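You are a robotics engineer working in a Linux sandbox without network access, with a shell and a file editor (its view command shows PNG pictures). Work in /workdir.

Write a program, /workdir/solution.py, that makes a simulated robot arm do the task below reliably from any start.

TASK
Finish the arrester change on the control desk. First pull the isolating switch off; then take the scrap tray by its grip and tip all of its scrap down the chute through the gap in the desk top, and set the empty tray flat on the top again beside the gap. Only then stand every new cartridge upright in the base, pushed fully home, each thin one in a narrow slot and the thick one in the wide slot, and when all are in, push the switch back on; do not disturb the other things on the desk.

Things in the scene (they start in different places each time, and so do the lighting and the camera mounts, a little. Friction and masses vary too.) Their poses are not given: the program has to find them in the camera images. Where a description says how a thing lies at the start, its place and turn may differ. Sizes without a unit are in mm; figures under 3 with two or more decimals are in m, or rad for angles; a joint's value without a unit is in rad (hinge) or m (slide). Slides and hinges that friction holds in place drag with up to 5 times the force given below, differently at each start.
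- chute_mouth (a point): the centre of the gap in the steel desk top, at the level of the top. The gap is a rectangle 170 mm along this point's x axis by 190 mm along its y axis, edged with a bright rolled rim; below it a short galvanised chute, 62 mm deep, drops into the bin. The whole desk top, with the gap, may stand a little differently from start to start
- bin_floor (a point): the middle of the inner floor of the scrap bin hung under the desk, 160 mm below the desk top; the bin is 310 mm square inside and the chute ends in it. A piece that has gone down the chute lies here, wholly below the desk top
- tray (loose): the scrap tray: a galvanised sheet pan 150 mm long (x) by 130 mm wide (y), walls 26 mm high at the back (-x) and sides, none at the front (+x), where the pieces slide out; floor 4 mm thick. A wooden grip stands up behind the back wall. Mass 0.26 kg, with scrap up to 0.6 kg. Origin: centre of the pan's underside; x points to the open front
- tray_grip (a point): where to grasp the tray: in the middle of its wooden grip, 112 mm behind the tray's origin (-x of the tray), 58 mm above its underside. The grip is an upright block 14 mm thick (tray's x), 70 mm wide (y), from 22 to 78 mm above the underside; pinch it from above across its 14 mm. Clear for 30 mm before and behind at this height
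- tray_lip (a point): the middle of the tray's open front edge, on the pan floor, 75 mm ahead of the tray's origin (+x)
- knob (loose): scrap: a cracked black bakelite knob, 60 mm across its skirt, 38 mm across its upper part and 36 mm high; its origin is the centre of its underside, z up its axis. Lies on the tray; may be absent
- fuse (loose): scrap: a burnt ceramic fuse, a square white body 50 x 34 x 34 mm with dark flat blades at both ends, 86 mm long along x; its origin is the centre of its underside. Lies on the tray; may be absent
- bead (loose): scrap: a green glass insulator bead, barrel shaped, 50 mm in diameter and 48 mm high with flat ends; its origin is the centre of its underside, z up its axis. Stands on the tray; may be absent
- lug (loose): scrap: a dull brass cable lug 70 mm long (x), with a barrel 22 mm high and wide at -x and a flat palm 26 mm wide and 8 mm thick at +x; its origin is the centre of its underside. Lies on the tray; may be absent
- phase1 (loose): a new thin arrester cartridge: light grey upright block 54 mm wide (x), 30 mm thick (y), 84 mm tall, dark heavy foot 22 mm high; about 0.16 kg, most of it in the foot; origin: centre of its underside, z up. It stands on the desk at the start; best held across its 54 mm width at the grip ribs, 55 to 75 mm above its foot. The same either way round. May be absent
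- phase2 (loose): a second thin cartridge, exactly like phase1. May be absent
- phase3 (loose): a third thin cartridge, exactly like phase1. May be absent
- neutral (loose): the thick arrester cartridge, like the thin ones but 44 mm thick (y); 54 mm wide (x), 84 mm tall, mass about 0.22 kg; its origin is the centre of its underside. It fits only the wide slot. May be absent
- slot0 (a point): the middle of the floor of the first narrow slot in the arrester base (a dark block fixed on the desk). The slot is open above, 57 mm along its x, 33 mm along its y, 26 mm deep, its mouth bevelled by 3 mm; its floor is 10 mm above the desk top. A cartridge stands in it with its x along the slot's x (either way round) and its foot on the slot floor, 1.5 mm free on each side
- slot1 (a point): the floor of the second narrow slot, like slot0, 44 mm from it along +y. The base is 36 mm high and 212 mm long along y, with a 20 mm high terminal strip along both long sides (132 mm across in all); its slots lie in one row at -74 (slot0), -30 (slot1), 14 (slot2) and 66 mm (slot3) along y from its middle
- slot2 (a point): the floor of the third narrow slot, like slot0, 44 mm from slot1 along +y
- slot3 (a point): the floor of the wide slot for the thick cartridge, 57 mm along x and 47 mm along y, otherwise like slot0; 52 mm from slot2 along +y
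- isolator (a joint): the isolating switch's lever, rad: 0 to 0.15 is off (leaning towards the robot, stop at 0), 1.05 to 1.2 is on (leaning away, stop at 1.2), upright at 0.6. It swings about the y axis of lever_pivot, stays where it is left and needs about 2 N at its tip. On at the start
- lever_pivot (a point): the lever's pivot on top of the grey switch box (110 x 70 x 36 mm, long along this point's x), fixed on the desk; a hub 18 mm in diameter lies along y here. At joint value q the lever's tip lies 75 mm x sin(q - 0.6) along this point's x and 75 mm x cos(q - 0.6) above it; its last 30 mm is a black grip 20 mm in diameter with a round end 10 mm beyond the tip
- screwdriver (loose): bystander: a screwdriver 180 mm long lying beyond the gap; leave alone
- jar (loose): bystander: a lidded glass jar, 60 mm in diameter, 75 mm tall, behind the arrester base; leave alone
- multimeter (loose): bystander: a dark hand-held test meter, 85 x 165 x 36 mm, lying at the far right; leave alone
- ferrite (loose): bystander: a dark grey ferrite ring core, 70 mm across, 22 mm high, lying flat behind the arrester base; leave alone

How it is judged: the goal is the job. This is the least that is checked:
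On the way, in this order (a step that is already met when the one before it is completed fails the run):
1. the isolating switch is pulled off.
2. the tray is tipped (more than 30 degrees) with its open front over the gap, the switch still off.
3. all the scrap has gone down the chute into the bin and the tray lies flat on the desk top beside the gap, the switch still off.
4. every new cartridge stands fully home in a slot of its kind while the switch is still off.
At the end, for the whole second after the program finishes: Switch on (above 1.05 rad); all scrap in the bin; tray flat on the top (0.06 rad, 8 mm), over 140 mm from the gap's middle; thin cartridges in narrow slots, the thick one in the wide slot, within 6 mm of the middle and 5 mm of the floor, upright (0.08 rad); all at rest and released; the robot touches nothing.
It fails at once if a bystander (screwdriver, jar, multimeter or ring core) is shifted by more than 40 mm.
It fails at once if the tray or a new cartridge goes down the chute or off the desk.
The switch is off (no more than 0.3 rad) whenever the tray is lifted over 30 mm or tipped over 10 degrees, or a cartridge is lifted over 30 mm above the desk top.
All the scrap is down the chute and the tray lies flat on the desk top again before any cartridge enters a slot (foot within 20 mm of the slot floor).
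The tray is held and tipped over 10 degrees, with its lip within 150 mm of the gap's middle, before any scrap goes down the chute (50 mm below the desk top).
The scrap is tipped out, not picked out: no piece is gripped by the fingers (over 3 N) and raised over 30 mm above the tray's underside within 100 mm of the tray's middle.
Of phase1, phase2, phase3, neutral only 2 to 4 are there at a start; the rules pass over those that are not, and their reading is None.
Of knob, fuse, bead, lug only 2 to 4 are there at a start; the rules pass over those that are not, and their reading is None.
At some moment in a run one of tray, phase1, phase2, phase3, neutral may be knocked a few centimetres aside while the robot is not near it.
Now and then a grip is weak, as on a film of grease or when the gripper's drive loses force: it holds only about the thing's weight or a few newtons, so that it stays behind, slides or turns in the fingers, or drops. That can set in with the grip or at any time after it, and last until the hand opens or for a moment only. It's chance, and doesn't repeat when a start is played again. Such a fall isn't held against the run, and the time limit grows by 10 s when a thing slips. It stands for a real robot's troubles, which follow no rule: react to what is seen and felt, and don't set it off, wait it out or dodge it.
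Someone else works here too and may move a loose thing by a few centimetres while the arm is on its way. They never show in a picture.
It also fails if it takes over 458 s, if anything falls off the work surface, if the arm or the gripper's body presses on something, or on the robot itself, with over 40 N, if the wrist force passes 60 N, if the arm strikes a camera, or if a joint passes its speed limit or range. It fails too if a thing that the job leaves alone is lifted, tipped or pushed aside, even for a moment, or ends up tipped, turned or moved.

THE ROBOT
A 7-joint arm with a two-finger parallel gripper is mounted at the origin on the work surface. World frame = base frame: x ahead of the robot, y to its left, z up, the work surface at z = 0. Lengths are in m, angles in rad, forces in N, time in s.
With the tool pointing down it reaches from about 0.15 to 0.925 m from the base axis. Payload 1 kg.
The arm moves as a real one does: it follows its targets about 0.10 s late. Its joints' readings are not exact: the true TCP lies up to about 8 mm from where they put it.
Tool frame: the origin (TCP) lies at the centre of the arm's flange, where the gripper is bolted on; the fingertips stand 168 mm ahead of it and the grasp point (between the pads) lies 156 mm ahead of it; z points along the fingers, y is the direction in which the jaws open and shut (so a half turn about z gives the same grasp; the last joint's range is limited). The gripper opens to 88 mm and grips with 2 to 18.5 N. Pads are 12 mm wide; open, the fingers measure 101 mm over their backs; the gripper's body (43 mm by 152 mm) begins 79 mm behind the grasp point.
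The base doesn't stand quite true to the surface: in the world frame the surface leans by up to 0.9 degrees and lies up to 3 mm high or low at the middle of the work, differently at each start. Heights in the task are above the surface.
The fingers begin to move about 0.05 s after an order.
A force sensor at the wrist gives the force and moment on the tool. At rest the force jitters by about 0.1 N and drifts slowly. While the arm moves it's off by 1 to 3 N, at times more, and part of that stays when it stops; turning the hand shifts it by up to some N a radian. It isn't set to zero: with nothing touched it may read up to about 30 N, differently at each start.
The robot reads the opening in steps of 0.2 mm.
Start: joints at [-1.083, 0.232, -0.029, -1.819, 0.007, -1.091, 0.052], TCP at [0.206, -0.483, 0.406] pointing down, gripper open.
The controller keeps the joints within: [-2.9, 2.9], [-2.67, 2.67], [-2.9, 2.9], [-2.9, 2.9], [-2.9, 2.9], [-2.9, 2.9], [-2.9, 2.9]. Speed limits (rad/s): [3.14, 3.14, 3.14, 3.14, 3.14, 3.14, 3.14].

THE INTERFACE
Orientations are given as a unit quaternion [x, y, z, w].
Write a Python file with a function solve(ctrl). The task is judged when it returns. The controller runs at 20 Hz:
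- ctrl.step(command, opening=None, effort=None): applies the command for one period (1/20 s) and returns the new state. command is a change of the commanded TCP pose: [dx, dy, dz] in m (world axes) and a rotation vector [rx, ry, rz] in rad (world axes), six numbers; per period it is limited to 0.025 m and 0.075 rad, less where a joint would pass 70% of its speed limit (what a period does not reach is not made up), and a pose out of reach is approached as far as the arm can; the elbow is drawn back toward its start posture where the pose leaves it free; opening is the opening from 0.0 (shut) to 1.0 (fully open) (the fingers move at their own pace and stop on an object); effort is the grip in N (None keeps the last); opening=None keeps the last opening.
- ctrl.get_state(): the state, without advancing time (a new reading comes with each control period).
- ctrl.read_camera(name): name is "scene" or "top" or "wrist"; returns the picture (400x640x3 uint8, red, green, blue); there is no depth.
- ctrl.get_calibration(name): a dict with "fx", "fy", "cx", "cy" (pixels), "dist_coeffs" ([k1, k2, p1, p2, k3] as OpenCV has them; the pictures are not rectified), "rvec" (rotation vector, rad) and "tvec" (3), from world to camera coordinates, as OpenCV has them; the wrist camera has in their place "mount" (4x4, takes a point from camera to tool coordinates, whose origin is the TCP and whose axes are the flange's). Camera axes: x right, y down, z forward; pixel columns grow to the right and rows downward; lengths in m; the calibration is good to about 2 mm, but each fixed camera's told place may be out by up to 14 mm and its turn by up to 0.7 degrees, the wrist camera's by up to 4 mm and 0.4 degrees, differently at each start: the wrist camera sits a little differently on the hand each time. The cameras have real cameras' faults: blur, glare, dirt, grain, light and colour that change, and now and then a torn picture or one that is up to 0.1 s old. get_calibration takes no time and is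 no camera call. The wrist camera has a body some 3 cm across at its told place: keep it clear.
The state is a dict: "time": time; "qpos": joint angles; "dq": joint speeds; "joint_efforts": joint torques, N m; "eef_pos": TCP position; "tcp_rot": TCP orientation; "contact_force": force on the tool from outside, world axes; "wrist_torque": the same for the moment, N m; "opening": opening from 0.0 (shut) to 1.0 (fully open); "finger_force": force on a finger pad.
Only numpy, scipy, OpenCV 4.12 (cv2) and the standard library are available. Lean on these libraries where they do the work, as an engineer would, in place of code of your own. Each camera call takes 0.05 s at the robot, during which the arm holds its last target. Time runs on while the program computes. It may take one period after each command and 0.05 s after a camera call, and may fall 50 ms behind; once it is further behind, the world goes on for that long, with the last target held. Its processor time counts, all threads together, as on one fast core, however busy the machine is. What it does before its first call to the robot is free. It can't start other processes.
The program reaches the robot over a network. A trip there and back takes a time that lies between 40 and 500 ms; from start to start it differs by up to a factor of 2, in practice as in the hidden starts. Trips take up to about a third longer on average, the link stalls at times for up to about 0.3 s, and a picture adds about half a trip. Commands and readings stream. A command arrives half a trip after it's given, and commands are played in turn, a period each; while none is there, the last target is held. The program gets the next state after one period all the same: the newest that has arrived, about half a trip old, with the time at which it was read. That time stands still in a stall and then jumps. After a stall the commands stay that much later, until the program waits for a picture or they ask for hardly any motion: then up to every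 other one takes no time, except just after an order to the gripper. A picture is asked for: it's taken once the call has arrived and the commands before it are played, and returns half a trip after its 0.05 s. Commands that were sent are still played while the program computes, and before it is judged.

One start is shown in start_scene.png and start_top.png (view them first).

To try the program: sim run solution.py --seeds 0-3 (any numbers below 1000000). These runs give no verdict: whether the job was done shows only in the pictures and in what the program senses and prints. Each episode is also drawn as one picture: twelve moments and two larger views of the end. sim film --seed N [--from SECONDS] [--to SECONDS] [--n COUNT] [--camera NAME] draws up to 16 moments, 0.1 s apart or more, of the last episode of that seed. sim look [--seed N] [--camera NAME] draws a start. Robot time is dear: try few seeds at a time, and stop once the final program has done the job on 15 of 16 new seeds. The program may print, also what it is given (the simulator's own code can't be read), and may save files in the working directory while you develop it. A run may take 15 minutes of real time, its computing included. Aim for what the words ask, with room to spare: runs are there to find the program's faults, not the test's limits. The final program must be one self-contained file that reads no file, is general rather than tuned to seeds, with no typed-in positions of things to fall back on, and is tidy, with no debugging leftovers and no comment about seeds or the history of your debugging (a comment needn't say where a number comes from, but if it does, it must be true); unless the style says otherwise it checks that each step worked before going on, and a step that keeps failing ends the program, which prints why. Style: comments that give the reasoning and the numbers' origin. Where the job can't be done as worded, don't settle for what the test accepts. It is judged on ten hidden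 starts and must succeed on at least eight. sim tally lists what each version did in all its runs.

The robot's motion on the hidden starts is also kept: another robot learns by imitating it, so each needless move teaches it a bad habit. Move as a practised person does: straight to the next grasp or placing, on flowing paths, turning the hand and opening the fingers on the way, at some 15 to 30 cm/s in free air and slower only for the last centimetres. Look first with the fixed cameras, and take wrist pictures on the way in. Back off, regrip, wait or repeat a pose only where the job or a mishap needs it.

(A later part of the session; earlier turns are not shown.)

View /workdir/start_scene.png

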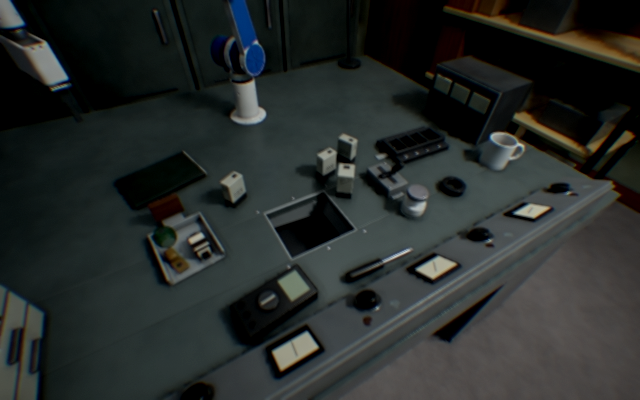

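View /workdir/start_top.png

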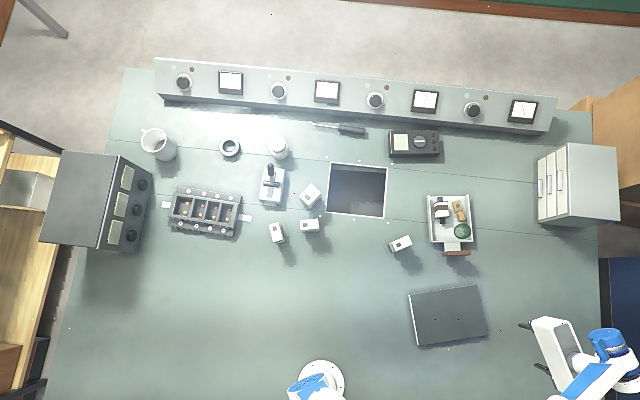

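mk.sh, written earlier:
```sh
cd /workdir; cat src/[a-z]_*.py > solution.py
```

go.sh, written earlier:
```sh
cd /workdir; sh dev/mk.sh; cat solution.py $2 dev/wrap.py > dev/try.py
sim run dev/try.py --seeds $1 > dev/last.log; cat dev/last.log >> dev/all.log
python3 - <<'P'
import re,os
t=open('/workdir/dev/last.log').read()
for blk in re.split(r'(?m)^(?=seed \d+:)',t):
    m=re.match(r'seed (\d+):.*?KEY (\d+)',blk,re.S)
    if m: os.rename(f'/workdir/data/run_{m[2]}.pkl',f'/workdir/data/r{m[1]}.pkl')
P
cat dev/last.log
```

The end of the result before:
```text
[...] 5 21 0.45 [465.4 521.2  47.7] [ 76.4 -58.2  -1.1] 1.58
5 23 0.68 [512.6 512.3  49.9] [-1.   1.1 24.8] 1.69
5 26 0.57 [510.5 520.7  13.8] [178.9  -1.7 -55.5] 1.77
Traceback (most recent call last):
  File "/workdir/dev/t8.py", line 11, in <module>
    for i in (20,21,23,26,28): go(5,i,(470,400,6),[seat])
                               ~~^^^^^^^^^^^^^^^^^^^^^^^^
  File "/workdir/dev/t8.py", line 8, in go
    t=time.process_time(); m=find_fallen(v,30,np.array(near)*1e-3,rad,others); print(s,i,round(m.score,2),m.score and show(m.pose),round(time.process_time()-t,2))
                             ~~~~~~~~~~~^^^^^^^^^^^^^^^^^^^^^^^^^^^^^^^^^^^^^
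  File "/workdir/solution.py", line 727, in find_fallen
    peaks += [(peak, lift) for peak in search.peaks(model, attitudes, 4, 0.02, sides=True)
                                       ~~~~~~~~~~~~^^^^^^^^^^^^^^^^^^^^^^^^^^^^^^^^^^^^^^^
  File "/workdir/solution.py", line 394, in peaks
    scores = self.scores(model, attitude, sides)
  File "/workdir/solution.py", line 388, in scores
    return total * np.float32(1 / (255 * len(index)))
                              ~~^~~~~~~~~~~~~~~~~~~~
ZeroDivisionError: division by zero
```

```bash
cd /workdir; python3 - <<'E'
import sys; sys.path.insert(0,'dev')
from ed import *
sub(D,'tips = [0 * X, np.pi * X] +','tips = [0 * X] +')
between(D,'    def sides(heights):','    if len(body) < 4','''    def visible(spots):
        spots = apply(T, MM * np.vstack([spots, np.multiply(spots, (-1, -1, 1))]))
        return spots[~view.hidden(spots, [(T, block(0, 0, 0, 83, 52, thickness - 2))])]

    rim = [(27, y * thickness) for y in (-0.3, 0, 0.3)] + [(x, thickness / 2) for x in (-16, 0, 16)]
    body = visible([(x, y, z) for x, y in rim for z in (58, 72)] + [(x, y, 84) for x in (2, 22) for y in (-11, -4, 4, 11)])
    foot = visible([(x, y, z) for x, y in rim for z in (7, 15)])
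''')
sub(D,'.mean() < 0.4 for c','.mean() < 0.3 for c')
E
sh dev/mk.sh; cd dev; python3 t8.py
```

```text
5 11 0.81 [398.3 -14.1  16.8] [ 50.1   0.  -90. ] 1.74
5 20 0.78 [366.1 385.6   7. ] [171.1  -0.1  -0.1] 1.67
5 21 0.68 [509.7 478.8   3.3] [ -0.4  -2.3 -26.5] 1.5
5 23 0.67 [531.1 443.6  51.2] [ -3.6 -66.    3. ] 1.58
5 26 0.5 [509.9 448.5  30.9] [90.2  1.  27.5] 1.63
5 28 0.67 [526.5 441.4  59.6] [  4.6 -61.7  -2.7] 1.63
5 22 0.92 [364.4 420.6   9.2] [173.   -3.4 -26.4] 2.05
13 11 0.92 [535.3 305.9  33.2] [-10.4  -0.8 -26.9] 1.48
14 11 0.87 [422.1 119.9  22.6] [-120.4    2.    93.4] 1.62
14 12 0.9 [421.6 121.7  17.1] [ 60.8  -0.  -90. ] 1.72
14 15 0.9 [421.5 121.6  17.7] [-119.5    0.    90. ] 1.67
0.9594998722142808 [ 453.6 -287.2   10.2] [157.7  -0.1   0.1]
0.9595575380779837 [ 453.6 -287.2   10.2] [157.7  -0.1   0.1]
```

```bash
cd /workdir; python3 - <<'E'
import sys; sys.path.insert(0,'dev')
from ed import *
sub(D,'''def could_be_cartridge(view, T, thickness, others):
    """The body must look lighter than the foot, and must not be a known cartridge over again."""
''','''def could_be_cartridge(view, T, thickness, others, solids):
    """It must not reach into the (pose, box) `solids`, its body must look lighter than
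    its foot, and it must not be one of the `others` over again."""
''')
sub(D,'''    rim = [(27, y''','''    core = apply(T, MM * np.array(list(itertools.product((-20, 0, 20), (-8, 0, 8), range(7, 78, 10)))))
    for where, (low, high) in solids:
        local = apply(inv(where), core)
        if np.all((local > low) & (local < high), axis=1).any():
            return False
    rim = [(27, y''')
sub(D,'def find_fallen(view, thickness, near, radius, others):','def find_fallen(view, thickness, near, radius, others, solids):')
sub(D,'peak.pose, thickness, others)]','peak.pose, thickness, others, solids)]')
sub(D,'m.pose, thickness, others))','m.pose, thickness, others, solids))')
sub(J,'''        others = [c for c in self.desk.cartridges if c is not cartridge]
        match = find_fallen(view, cartridge.thickness, np.r_[cartridge.middle[:2], self.desk.height], radius, others)
''','''        desk = self.desk
        others = [c for c in desk.cartridges if c is not cartridge]
        solids = [(desk.base, b) for b in BASE.blocks] + [(desk.switch, SWITCH_BOX)] + [(c.pose, c.box) for c in others if not c.doubt]
        match = find_fallen(view, cartridge.thickness, np.r_[cartridge.middle[:2], desk.height], radius, others, solids)
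''')
E
sh dev/mk.sh; cd dev; sed -i 's/rad,others); print/rad,others,[(B[s],b) for b in BASE.blocks]+[(c.pose,c.box) for c in others]); print/; s/^seat=/B={5:P(496.4,430.6,9.6,-1.7),13:P(537.3,359,7.7,-9.9),14:P(0,0,0,0)}\nseat=/' t8.py; python3 t8.py
cd ..; python3 - <<'E'
t=open('dev/drop.py').read()
t=t.replace("    return _bring(self,c,held)\n","    try: return _bring(self,c,held)\n    finally:\n        if (_SAB['t'] or 0)>0: _SAB['t']=None\n_regrip=CartridgeWork.regrip\ndef _regrip2(self,*a):\n    _SAB['t']=None; return _regrip(self,*a)\nCartridgeWork.regrip=_regrip2\n")
t=t.replace("==-4: self.order={'opening':0.0}; _SAB['t']=None","==-5: self.order={'opening':0.0}; _SAB['t']=None")
t=t.replace("(d/0.27+0.3)","(d/0.27+0.1)").replace("57.5/88","56.5/88")
open('dev/drop.py','w').write(t)
E
sh dev/go.sh 5,6,14,15 dev/drop.py | grep -v -e '#[0-7] ' -e ' top:'
```

```text
5 11 0.81 [398.3 -14.1  16.8] [ 50.1   0.  -90. ] 1.7
5 20 0.78 [366.1 385.6   7. ] [171.1  -0.1  -0.1] 1.48
5 21 0.41 [466.7 524.4  58.7] [-104.8   58.2    1.3] 1.15
5 23 0.54 [516.  539.4  63.3] [-3.4 -3.2 88.2] 1.13
5 26 0.52 [515.  544.9  54.6] [-3.5  3.9 89.5] 1.14
5 28 0.55 [511.9 545.3  55.8] [178.3   1.  -90.9] 1.1
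5 22 0.92 [364.4 420.6   9.2] [173.   -3.4 -26.4] 1.99
13 11 0.77 [539.  352.7  46.6] [-11.2   0.   -2.7] 1.46
14 11 0.87 [422.1 119.9  22.6] [-120.4    2.    93.4] 1.67
14 12 0.9 [421.6 121.7  17.1] [ 60.8  -0.  -90. ] 1.78
14 15 0.9 [421.5 121.6  17.7] [-119.5    0.    90. ] 1.67
0.9594998722142808 [ 453.6 -287.2   10.2] [157.7  -0.1   0.1]
0.9595575380779837 [ 453.6 -287.2   10.2] [157.7  -0.1   0.1]
seed 5: ran (225.76 s, 28.82 s of it while the program computed)
  peaks (forces smoothed over 0.04 s; joint_speed as a share of its limit): {'wrist_N': 25.59, 'joint_speed': 0.66}; upsets: ['neutral knocked at 61.9 s']
  printed:
     25.9 #8 wrist: [30 0.98 [ 513.1 -199.5   -0.2] [-59.8   0.   -0. ]] [30 0.36 [ 501.8 -247.    -0.4] [179.2   0.   -0. ]]
     27.4 #9 WILL DROP 40 0.65
     30.1 #9 CARTRIDGE ALARM [393.  192.3 174.6] [68.  -0.3 -0.2] 55.7 0.0
    seating: the grip is weak, taking it again
    seating: a cartridge slipped out of the fingers
     31.2 #10 wrist: [44 0.97 [469.5 213.5   4. ] [134.2   0.   -0. ]] [30 0.99 [357.6 328.6   5.1] [-117.   -0.   -0.]] [30 0.41 [405.9 203.3   1.2] [83.  0. -0.]]
     31.2 #10 anyhow 0.28 [370.  308.1  51.5] [77.4 -0.2 89.3]
    seating: a cartridge is not where it was
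     39.9 #12 wrist: [30 0.94 [407.3 157.4   2. ] [-24.9  -0.    0. ]] [44 0.78 [470.4 217.    2.4] [135.5   0.   -0.1]] [44 0.32 [410.7 235.4   1.5] [123.4  -0.    0. ]]
     42.8 #13 CARTRIDGE ALARM [406.9 156.9  65.9] [-114.9   -0.1   -0. ] 53.7 11.141217648983002
    seating: the grip is weak, taking it again
     47.8 #15 held 0.9 [ -3.3   0.3 -61.3] [90.  -0.   1.2] 53.7
     47.8 #15 base 0.92 [496.6 432.4   9.2] [-1.6 -0.1  0.2] [1.5 0.4 7.1]
     50.5 #16 seated 0.95 [0.5 1.  1.2] [-0.  -0.1  1.3] [0. 0.]
     53.0 #17 wrist: [30 0.88 [356.5 329.3   5. ] [-116.8    0.1   -0. ]]
     54.8 #18 WILL DROP 22 0.16
     56.6 #18 CARTRIDGE ALARM [428.3 366.5 159. ] [31.9 -0.4 -0. ] 52.4 0.0
    seating: a cartridge slipped out of the fingers
     58.3 #20 wrist: [30 0.66 [346.1 390.5   1.8] [ 5.3 -0.  -0. ]]
     58.3 #20 anyhow 0.67 [380.5 392.2  18.5] [-171.1   63.     2.6]
     63.8 #21 anyhow 0.8 [315.6 395.7   9.7] [ 2.3 -1.6 25.4]
    seating: a cartridge is not where it was
     69.4 #22 wrist:
     69.4 #22 anyhow 0.84 [373.1 368.8  42.6] [ 94.6  -3.3 -99.2]
     69.4 #22 stand clear 1 [ 0.34  0.37  0.04  3.16  0.8  -0.08] [ 0.34  0.36  0.04  3.15 -0.93 -0.  ] 0.074
    seating: a cartridge had to be put in the clear first
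     88.4 #24 wrist: [30 0.99 [324.6 363.5   7. ] [-89.4   0.1   0. ]]
     94.7 #26 held 0.88 [ -1.3   0.7 -62.3] [-90.    0.2  -0.5] 54.0
     94.7 #26 base 0.98 [496.6 430.4   9.5] [-1.7 -0.2  0.3] [ 0.  -1.9  0.3]
     97.4 #27 seated 0.84 [0.9 1.  1.2] [ 0.   0.3 -0.7] [0. 0.]
    100.0 #28 wrist: [44 0.96 [484.3 179.5   3.5] [135.   -0.1  -0.1]]
    101.3 #29 WILL DROP 26 0.32
    103.4 #29 CARTRIDGE ALARM [492.5 338.1 189.6] [-23.3  -0.2   0.4] 56.6 0.0
    seating: a cartridge slipped out of the fingers
    105.2 #31 wrist:
    105.2 #31 anyhow 0.48 [486.2 352.2  42.2] [-1.1 55.8 -0.8]
    seating: a cartridge is not where it was
    114.3 #33 wrist: [30 0.53 [506.4 200.4   4.6] [ 0.4 -0.   0. ]]
    114.3 #33 anyhow 0.72 [492.9 142.5  37.8] [ -29.6   86.3 -119.9]
    114.3 #33 stand clear 1 [ 0.49  0.21  0.04 -1.62 -0.8   0.08] [ 0.46  0.18  0.07 -1.56  0.8  -0.  ] 0.064
    seating: a cartridge had to be put in the clear first
    128.6 #35 wrist:
    128.6 #35 anyhow 0.45 [504.3 312.3  29.3] [-154.7  -90.  -114.1]
    133.6 #36 anyhow 0.63 [622.8 208.7  45.5] [ 91.2   0.1 -24.9]
    seating: a cartridge is not where it was
    139.0 #37 wrist:
    139.0 #37 anyhow 0.49 [675.2 181.6  53.1] [95.4 66.2  1.1]
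    144.1 #38 anyhow 0.77 [601.2 167.1  63.8] [-147.   -80.3   60.2]
    seating: a cartridge is not where it was
    149.3 #39 wrist:
    149.3 #39 anyhow 0.48 [671.5 182.   57.7] [-81.8 -63.7  -5.2]
    154.3 #40 anyhow 0.77 [601.3 167.   63.8] [-146.6  -80.7   59.9]
    seating: a cartridge is not where it was
    159.6 #41 wrist:
    159.6 #41 anyhow 0.48 [629.2 294.1  46.9] [-101.5   28.7    3.7]
    164.7 #42 anyhow 0.78 [703.  150.2  24.1] [-62.9  -0.  -90. ]
    seating: a cartridge is not where it was
    170.3 #43 wrist:
    170.3 #43 anyhow 0.56 [741.4 287.   29.6] [ 161.3   90.  -110.5]
    175.6 #44 anyhow 0.73 [857.7  88.5  29. ] [ 179.6   90.  -176.8]
    seating: a cartridge is not where it was
    181.5 #45 wrist: [44 0.56 [884.8  61.9   2.6] [179.9  -0.    0. ]]
    181.5 #45 anyhow 0.6 [896.3  67.    1.1] [91.  0. -0.]
    187.3 #46 anyhow 0.73 [857.8  88.7  29. ] [ 179.5   90.  -176.8]
    seating: a cartridge is not where it was
    193.4 #47 wrist: [44 0.55 [885.   62.    2.2] [179.9  -0.    0. ]]
    193.4 #47 anyhow 0.61 [896.5  67.1   1.2] [91.1  0.  -0. ]
    199.1 #48 anyhow 0.73 [857.8  88.6  29. ] [ -0.5 -90.  176.9]
    seating: a cartridge is not where it was
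    205.0 #49 wrist: [44 0.56 [884.8  61.9   2.7] [179.6  -0.    0. ]]
    205.0 #49 anyhow 0.61 [896.2  67.    1. ] [90.8  0.  -0. ]
    210.7 #50 anyhow 0.73 [857.6  88.8  29. ] [ 179.    90.  -177.2]
    seating: a cartridge is not where it was
    216.6 #51 wrist: [44 0.56 [884.8  61.7   2.7] [179.7  -0.    0. ]]
    216.6 #51 anyhow 0.61 [896.3  66.8   0.9] [90.7  0.  -0. ]
    222.5 #52 anyhow 0.73 [857.7  88.7  29. ] [ -0.6 -90.  176.9]
    seating: a cartridge is not where it was
    Stopped: seating failed 12 times
    KEY 1799223094618488
seed 6: ran (168.05 s, 22.87 s of it while the program computed)
  peaks (forces smoothed over 0.04 s; joint_speed as a share of its limit): {'wrist_N': 13.93, 'joint_speed': 0.42}; upsets: ['tray knocked at 23.8 s']
  printed:
     24.5 #8 wrist: [44 0.85 [ 409.6 -140.4    6.1] [-83.4  -0.    0.1]]
     26.0 #9 WILL DROP 44 0.6
     26.4 #9 CARTRIDGE ALARM [ 409.3 -140.3   69.4] [ 6.6 -0.  -0. ] 54.0 9.899258315563202
    seating: the grip is weak, taking it again
     32.1 #11 held 0.83 [  2.2   0.5 -61.5] [-89.9  -0.   -0.2] 53.7
     32.1 #11 base 0.78 [546.3 383.8   9.1] [ 5.4 -0.1  0.2] [6.  1.8 4.5]
     35.0 #12 seated 0.92 [0.9 0.7 1.8] [-180.     0.    -0.5] [0. 0.]
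     38.8 #13 wrist: [30 0.84 [387.5 283.9   7.1] [155.    0.1  -0. ]]
     40.3 #14 WILL DROP 24 0.19
     42.3 #14 CARTRIDGE ALARM [544.  397.  176.5] [94.8 -0.3 -0.4] 56.3 0.0
    seating: a cartridge slipped out of the fingers
     44.6 #16 wrist:
     44.6 #16 anyhow 0.58 [547.4 326.6  53. ] [-175.3   -2.    25.1]
     50.3 #17 anyhow 0.61 [526.8 395.7  31.3] [-173.9  -33.7   -1.1]
    seating: a cartridge is not where it was
     56.3 #18 wrist:
     56.3 #18 anyhow 0.39 [568.1 356.7  58.9] [-175.8    2.7  -24.3]
     61.8 #19 anyhow 0.6 [529.1 401.1  15.8] [-174.2  -34.1   -0.7]
    seating: a cartridge is not where it was
     67.8 #20 wrist:
     67.8 #20 anyhow 0.39 [530.4 347.1  64.3] [44.9 87.5 30.9]
     73.3 #21 anyhow 0.61 [529.5 401.1  16. ] [-173.9  -33.4   -0.8]
    seating: a cartridge is not where it was
     79.3 #22 wrist:
     79.3 #22 anyhow 0.37 [566.2 358.6  43.8] [176.6   0.3 -24.3]
     84.7 #23 anyhow 0.61 [523.4 389.8  48.4] [-173.3  -33.7   -1.9]
    seating: a cartridge is not where it was
     90.7 #24 wrist:
     90.7 #24 anyhow 0.4 [561.9 357.5  50.7] [ 5.5  0.2 26.3]
     96.1 #25 anyhow 0.61 [529.7 401.3  16. ] [-173.6  -33.3   -1.2]
    seating: a cartridge is not where it was
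    102.3 #26 wrist:
    102.3 #26 anyhow 0.42 [529.5 348.   65.3] [-70.4 -87.3 -96. ]
    107.8 #27 anyhow 0.61 [530.3 401.4  16.3] [-173.8  -32.6   -1.2]
    seating: a cartridge is not where it was
    113.8 #28 wrist:
    113.8 #28 anyhow 0.42 [530.  348.2  65.3] [-84.9 -87.1 -81.5]
    119.5 #29 anyhow 0.6 [527.4 396.6  31.7] [-173.1  -32.8   -2.3]
    seating: a cartridge is not where it was
    125.4 #30 wrist:
    125.4 #30 anyhow 0.39 [566.8 356.9  52.5] [-179.8    1.   -24.6]
    130.9 #31 anyhow 0.61 [530.1 401.4  15.8] [-173.8  -33.1   -0.9]
    seating: a cartridge is not where it was
    137.0 #32 wrist:
    137.0 #32 anyhow 0.37 [566.4 359.5  43.9] [176.6   0.4 -24.9]
    142.4 #33 anyhow 0.6 [527.3 396.1  31.5] [-173.   -32.9   -1.9]
    seating: a cartridge is not where it was
    148.0 #34 wrist:
    148.0 #34 anyhow 0.39 [562.2 357.   54.6] [ 5.6  1.2 25.9]
    153.3 #35 anyhow 0.6 [527.1 396.4  31.6] [-173.   -33.1   -2.2]
    seating: a cartridge is not where it was
    159.2 #36 wrist:
    159.2 #36 anyhow 0.38 [567.9 356.6  57. ] [-176.6    2.2  -24.5]
    164.7 #37 anyhow 0.6 [529.2 401.3  15.6] [-173.7  -33.8   -1. ]
    seating: a cartridge that slipped is not to be seen
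    Stopped: seating failed 12 times
    KEY 1799222940383095
seed 14: ran (62.6 s, 3.02 s of it while the program computed)
  peaks (forces smoothed over 0.04 s; joint_speed as a share of its limit): {'wrist_N': 29.16, 'joint_speed': 0.46}; upsets: ['phase3 knocked at 55.2 s']
  printed:
     24.5 #8 wrist: [30 0.98 [433.7 104.2   2.6] [32.4 -0.1  0. ]]
     25.9 #9 WILL DROP 18 0.28
     27.5 #9 CARTRIDGE ALARM [453.3 144.1 175.4] [-61.7  -0.1   0.2] 55.0 0.0
    seating: a cartridge slipped out of the fingers
     29.2 #11 wrist: [30 0.97 [398.  208.2   3.7] [-16.4   0.1   0. ]]
     29.2 #11 anyhow 0.41 [580.3 234.7  30.7] [-173.7    3.6  -22.4]
    seating: a cartridge is not where it was
     37.5 #13 wrist: [30 0.98 [420.9  88.3   2.8] [41.7 -0.1 -0. ]]
     42.4 #15 held 0.8 [ -0.3   0.8 -63.9] [90.  -0.1 -0.3] 53.7
     42.4 #15 base 0.84 [557.8 353.1   2.9] [ 7.5 -0.1  0. ] [ 4.1  3.5 -1. ]
     45.3 #16 seated 0.91 [0.9 0.6 0.9] [-0.  -0.3 -0.3] [0. 0.]
     47.7 #17 wrist: [30 0.98 [397.  208.4   0.9] [-16.2  -0.1   0.2]]
     49.2 #18 WILL DROP 26 0.2
     51.1 #18 CARTRIDGE ALARM [561.3 323.1 162.7] [-82.7   0.    0.2] 55.7 0.0
    seating: a cartridge slipped out of the fingers
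     53.1 #20 wrist:
     53.1 #20 anyhow 0.83 [563.8 323.8  16. ] [ 7.4 -1.   1.1]
     56.6 #21 switch 0.8 [670.6 135.2   5.4] [ 6.4 -0.1  0. ] [-0.5  0.9  1.4]
     56.6 #21 lever 0.035 0.69 1.0
     59.9 #22 lever 1.19 0.91 0.4
    Done.
    KEY 1799222791739856
seed 15: ran (180.82 s, 28.38 s of it while the program computed)
  peaks (forces smoothed over 0.04 s; joint_speed as a share of its limit): {'wrist_N': 11.76, 'joint_speed': 0.4}; upsets: ['neutral knocked at 49.1 s']
  printed:
     24.4 #8 wrist: [44 0.57 [ 753.5 -234.2    4.8] [80.1 -0.  -0. ]]
     24.4 #8 anyhow 0.59 [ 796.  -250.    30.6] [ 157.6  -90.  -167.8]
    seating: a cartridge is not where it was
     32.4 #10 wrist: [44 0.98 [476.5  36.3   0.6] [175.9   0.1  -0.3]]
     34.0 #11 WILL DROP 21 0.39
     36.0 #11 CARTRIDGE ALARM [493.  230.1 166.9] [-88.3   0.1   0.3] 46.4 0.0
    seating: a cartridge slipped out of the fingers
     38.1 #12 wrist: [44 0.99 [509.  195.6   5.4] [176.9   0.   -0. ]] [30 0.96 [429.7 297.8   2.6] [150.8   0.1  -0.3]]
     43.1 #14 held 0.77 [ -1.9   0.5 -64. ] [-90.    0.1  -0.8] 53.7
     43.1 #14 base 0.98 [558.4 355.3   7.2] [ 6.5 -0.   0.3] [2.9 1.9 3.4]
     45.9 #15 seated 0.88 [0.9 1.  1. ] [-180.     0.4   -0.9] [0. 0.]
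     49.5 #16 wrist: [30 0.96 [428.2 292.8   4.6] [152.2  -0.1  -0.1]]
     51.1 #17 WILL DROP 17 0.15
     52.7 #17 CARTRIDGE ALARM [528.8 352.4 175.6] [88.7 -0.1 -0.3] 56.6 0.0
    seating: a cartridge slipped out of the fingers
     55.0 #19 wrist: [30 0.43 [434.7 325.2   2.3] [116.   0.   0.]]
     55.0 #19 anyhow 0.56 [603.2 365.   65.3] [-128.8  -87.8 -132.8]
     60.7 #20 anyhow 0.79 [670.  241.2  18.9] [131.5   0.   90. ]
    seating: a cartridge is not where it was
     66.8 #21 wrist:
     66.8 #21 anyhow 0.42 [739.8 254.1  18.9] [-131.4    0.    90. ]
     72.6 #22 anyhow 0.8 [669.8 241.3  18.9] [131.   0.  90.]
    seating: a cartridge is not where it was
     78.6 #23 wrist:
     78.6 #23 anyhow 0.43 [739.7 254.5  18.7] [-131.4   -0.    90. ]
     84.3 #24 anyhow 0.8 [670.3 241.5  18.9] [-48.6  -0.  -90. ]
    seating: a cartridge is not where it was
     90.3 #25 wrist:
     90.3 #25 anyhow 0.44 [739.2 254.3  19.3] [ 49.8  -0.  -90. ]
     96.2 #26 anyhow 0.8 [670.2 241.3  18.9] [-48.7  -0.  -90. ]
    seating: a cartridge is not where it was
    102.2 #27 wrist:
    102.2 #27 anyhow 0.42 [739.6 254.4  18.8] [-131.5    0.    90. ]
    107.8 #28 anyhow 0.79 [670.5 241.4  18.9] [-48.6  -0.  -90. ]
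    seating: a cartridge is not where it was
    113.7 #29 wrist:
    113.7 #29 anyhow 0.44 [739.2 253.9  19.2] [ 49.6  -0.  -90. ]
    119.5 #30 anyhow 0.8 [670.7 242.1  18.9] [-49.  -0. -90.]
    seating: a cartridge is not where it was
    125.2 #31 wrist:
    125.2 #31 anyhow 0.45 [702.7 275.8   4. ] [46.9 -0.   0. ]
    130.9 #32 anyhow 0.8 [670.5 242.3  18.9] [130.7   0.   90. ]
    seating: a cartridge is not where it was
    136.9 #33 wrist:
    136.9 #33 anyhow 0.44 [692.  222.8  72.6] [-113.8   83.8  -26.8]
    142.6 #34 anyhow 0.8 [670.  240.8  18.9] [131.8   0.   90. ]
    seating: a cartridge is not where it was
    148.6 #35 wrist:
    148.6 #35 anyhow 0.44 [702.7 276.4   3.6] [45.3  0.   0. ]
    154.3 #36 anyhow 0.79 [669.9 240.   18.9] [-47.8  -0.  -90. ]
    seating: a cartridge is not where it was
    160.2 #37 wrist:
    160.2 #37 anyhow 0.45 [702.7 276.    3.9] [-133.6    0.    -0. ]
    165.8 #38 anyhow 0.79 [670.5 241.3  18.9] [-48.4  -0.  -90. ]
    seating: a cartridge is not where it was
    171.8 #39 wrist:
    171.8 #39 anyhow 0.44 [739.  253.4  19.1] [ 49.1  -0.  -90. ]
    177.4 #40 anyhow 0.79 [669.9 241.5  18.9] [-49.  -0. -90.]
    seating: a cartridge is not where it was
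    Stopped: seating failed 12 times
    KEY 1799222957289585
seed 5 drawn, picture: /workdir/pics/film_54_5.png
seed 6 drawn, picture: /workdir/pics/film_54_6.png
seed 14 drawn, picture: /workdir/pics/film_54_14.png
seed 15 drawn, picture: /workdir/pics/film_54_15.png
4 run
```

```bash
cd /workdir; python3 dev/show.py 5 10 20 22 31 32 33 34 35 36; cp pics/a.png pics/a1.png;  python3 dev/show.py 6 15 16 17 18; cp pics/a.png pics/a2.png; python3 dev/show.py 15 0 8 9 19 20 21; grep -A16 'seed 15: ran' dev/last.log | grep top:; grep 'seed 5: ran' -A120 dev/last.log | grep -e ' top:' | sed -n 3,14p
```

View /workdir/pics/a1.png

View /workdir/pics/a2.png

View /workdir/pics/a.png

```text
      0.4 #0 top: [30 0.92 [429. 304.]] [44 0.92 [477.  43.]] [30 0.64 [ 693. -290.]] [44 0.63 [693. 271.]]
     14.7 #5 top: [30 0.91 [426. 292.]] [44 0.91 [474.  34.]] [30 0.64 [ 690. -302.]] [44 0.58 [693. 259.]]
     27.4 #9 top: [44 0.93 [468. 214.]] [30 0.90 [357. 331.]] [30 0.87 [432. -17.]]
     36.0 #11 top: [44 0.93 [468. 214.]] [30 0.92 [405. 157.]] [30 0.90 [357. 331.]] [30 0.87 [432. -17.]]
     42.2 #13 top: [30 0.90 [357. 331.]] [30 0.85 [432. -17.]]
     44.5 #14 top: [30 0.90 [357. 331.]] [30 0.85 [432. -17.]]
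     54.8 #18 top: [44 0.93 [468. 214.]] [30 0.88 [432. -17.]]
     63.8 #21 top: [44 0.93 [483. 178.]] [30 0.87 [432. -17.]] [44 0.74 [315. 352.]]
     77.9 #23 top: [44 0.93 [483. 178.]] [30 0.87 [432. -17.]] [44 0.68 [327. 349.]]
     91.5 #25 top: [44 0.93 [483. 178.]] [30 0.87 [432. -17.]]
    101.3 #29 top: [30 0.87 [432. -17.]]
    110.5 #32 top: [30 0.87 [432. -17.]] [44 0.77 [483. 193.]]
    119.2 #34 top: [30 0.87 [432. -17.]] [44 0.78 [486. 187.]]
    133.6 #36 top: [30 0.87 [432. -17.]]
```

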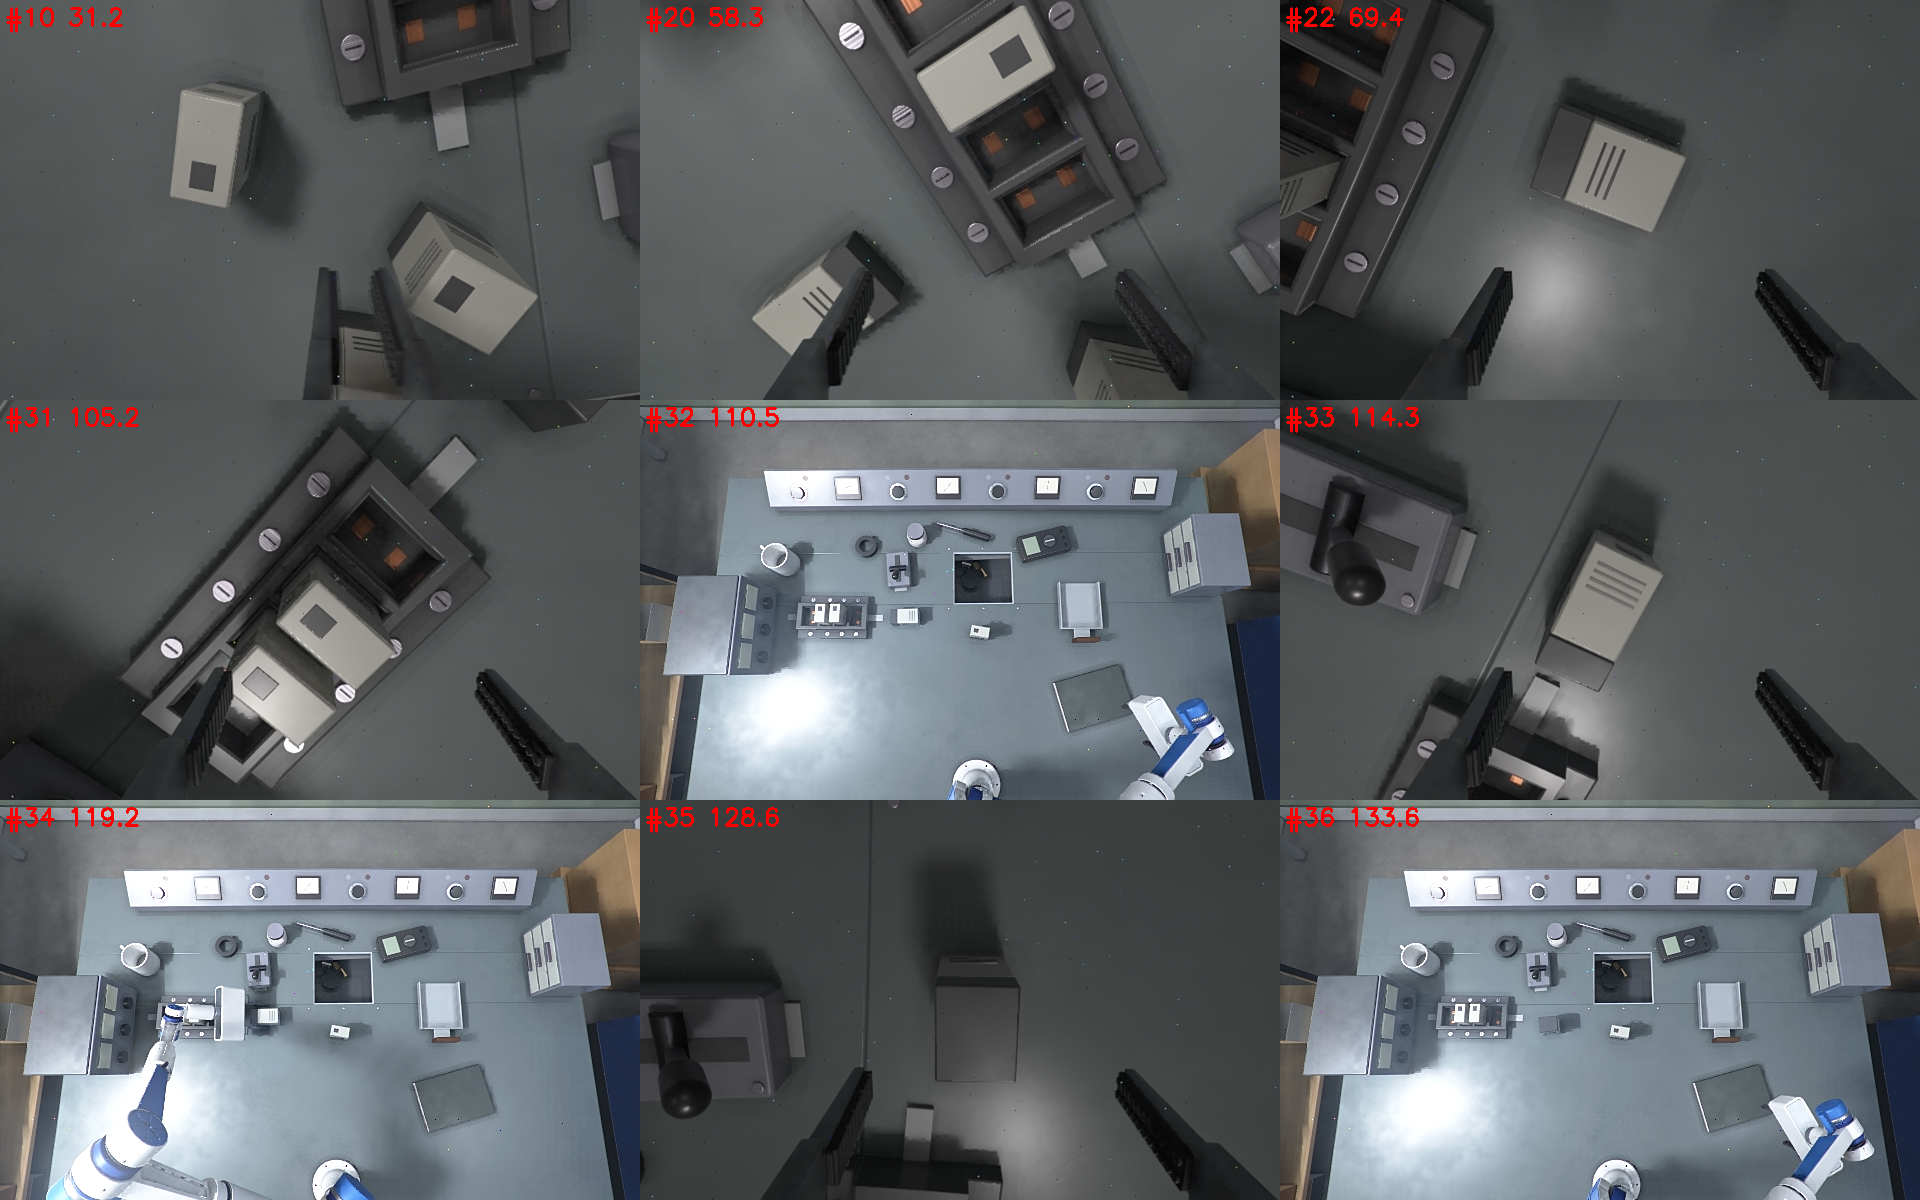

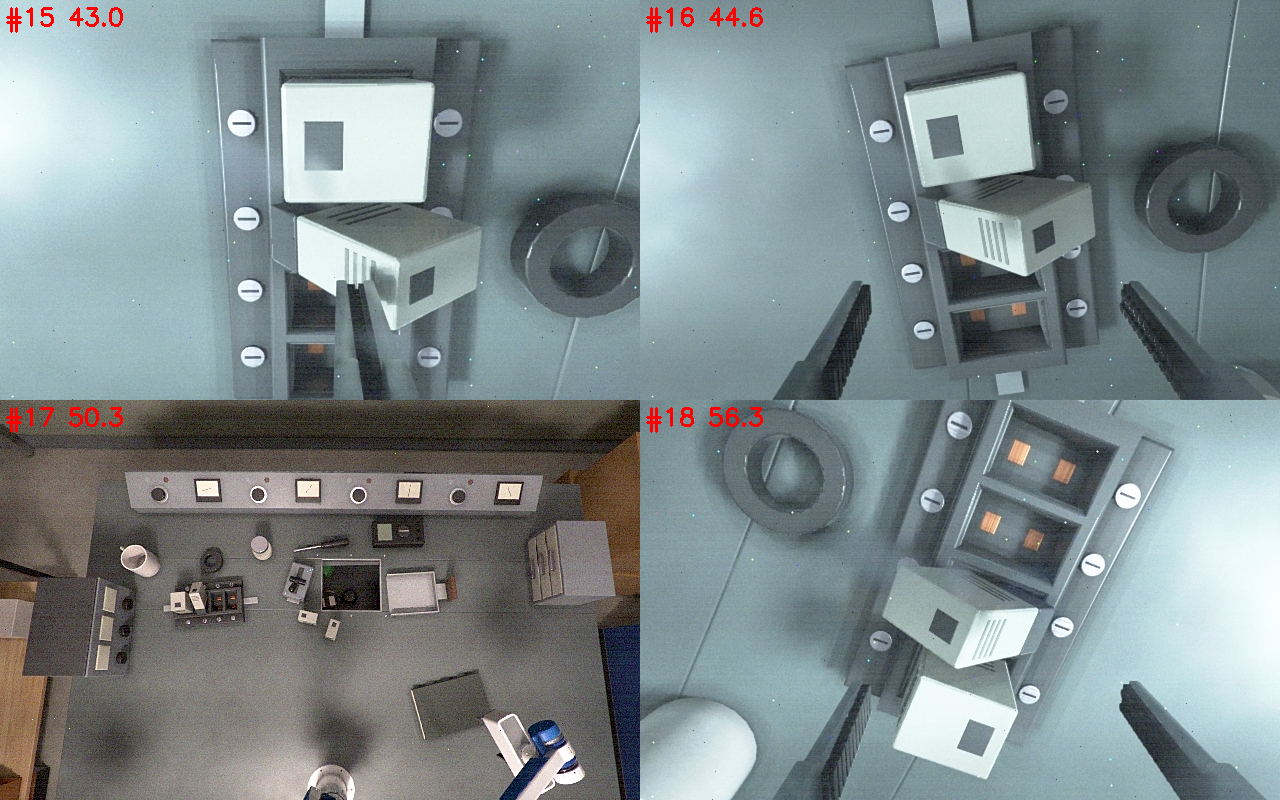

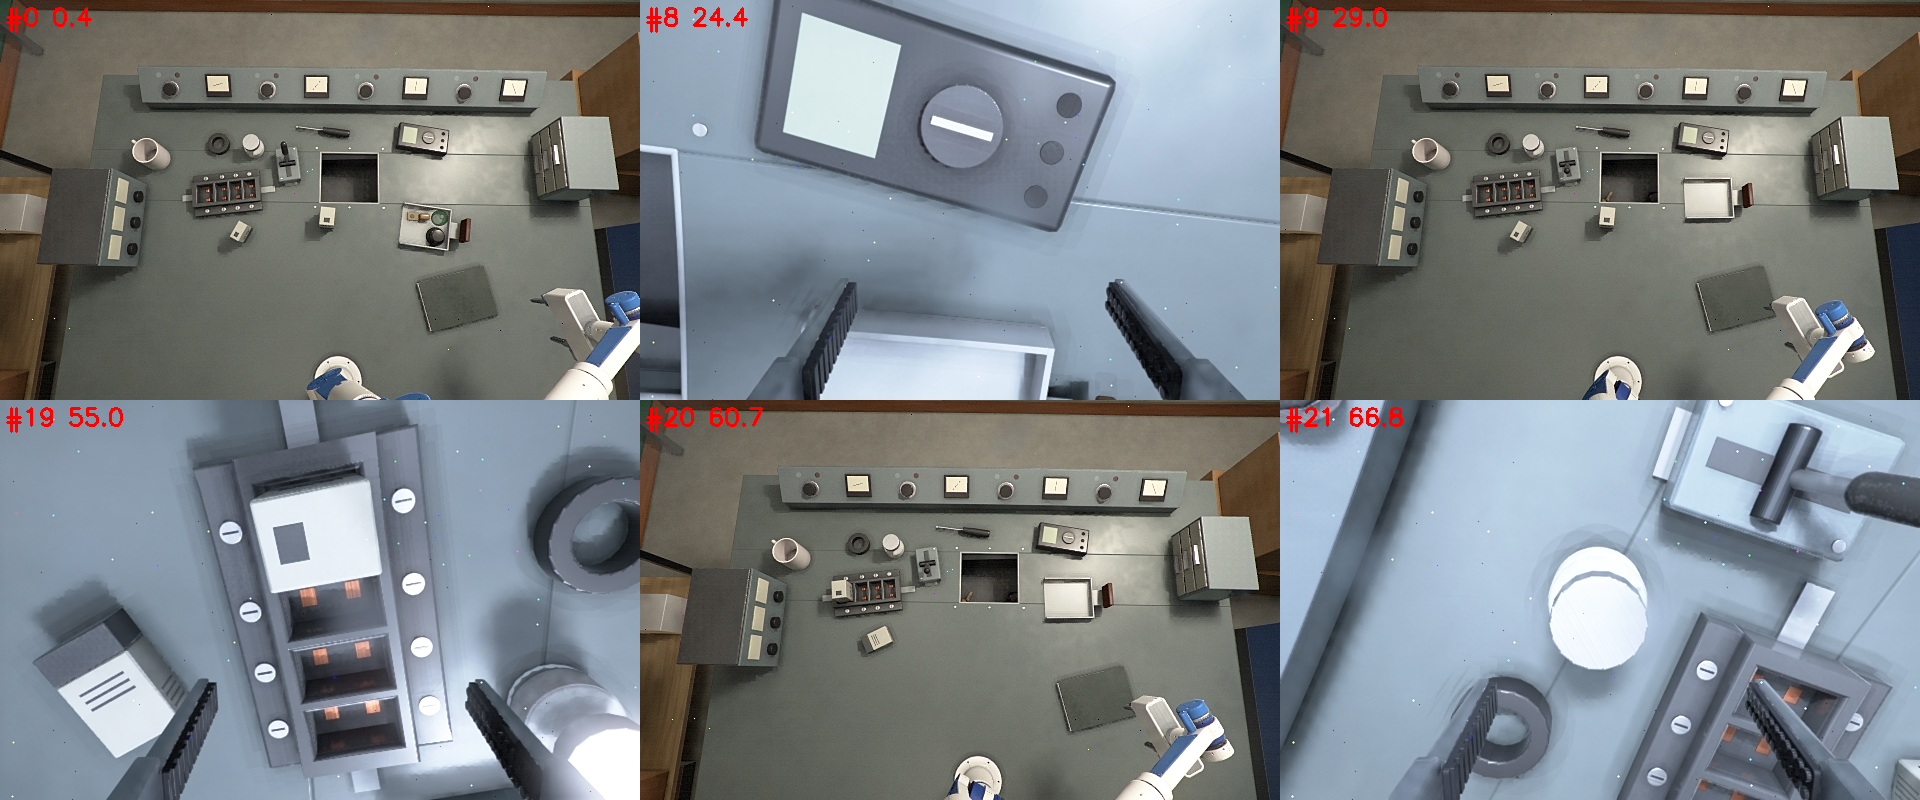

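```bash
cd /workdir/dev; cat > rib.py <<'E'
from off import *
def face(v,T,t,axis,side):
    u=np.arange(-32,32,.2); z=np.arange(90,-6,-.2); U,Zz=np.meshgrid(u,z)
    p=np.stack([np.full_like(U,side*27),U,Zz],-1) if axis==0 else np.stack([U,np.full_like(U,side*t/2),Zz],-1)
    px=v.project(apply(T,p.reshape(-1,3)*MM)).astype(np.float32).reshape(*U.shape,2)
    im=cv2.remap(v.picture,px,None,cv2.INTER_CUBIC)
    for k in range(0,90,10): cv2.line(im,(0,(90-k)*5),(12,(90-k)*5),(255,0,0),1); cv2.putText(im,str(k),(14,(90-k)*5+4),0,.4,(255,0,0))
    for k in range(-30,31,10): cv2.line(im,((32+k)*5,0),((32+k)*5,10),(255,0,0),1)
    return im
out=[]
r=run(5); v,a=wview(r,33)
best=None
for T in [pose(.49,y,.002,yaw)@resting(s*np.pi/2*Y,44) for y in (.19,.2,.21) for yaw in (np.pi/2,-np.pi/2) for s in (1,-1)]:
    if T[1,2]>0: continue
    m=refine(v,FALLEN_CARTRIDGE[44],T,ANYHOW*[.1,1,1,.1,1,1][:6] if 0 else np.array([.2,.005,.005,.002,.01,.01]),(16,8,4,2)); best=m if best is None or m.score>best.score else best
print(best.score,show(best.pose)); out.append(face(v,best.pose,44,0,np.sign(best.pose[2,0])))
v,a=wview(r,22); m=refine(v,FALLEN_CARTRIDGE[30],P(373.1,368.8,42.6,94.6,-3.3,-99.2),ANYHOW); out.append(face(v,m.pose,30,1,np.sign(m.pose[2,1])))
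r=run(6)
for i in (15,16):
    v,a=wview(r,i); best=None
    for dx in (-10,0,10):
      for dy in (-6,0,6):
        m=refine(v,FALLEN_CARTRIDGE[30],P(529+dx,401+dy,25,-173.9,-33.5,-1),ANYHOW,(16,8,4,2)); best=m if best is None or m.score>best.score else best
    print(best.score,show(best.pose)); out.append(face(v,best.pose,30,0,np.sign(best.pose[2,0])))
save('a',np.hstack(out))
E
python3 rib.py
```

View /workdir/pics/a.png

```text
0.9483277031179081 [490.4 246.   30.4] [ 60.2 -90.   30.2]
0.5611019326635496 [529.9 394.7  39. ] [-174.6  -39.4    0.2]
0.6055092560804965 [530.  394.4  39.1] [-174.5  -39.5    0.1]
```

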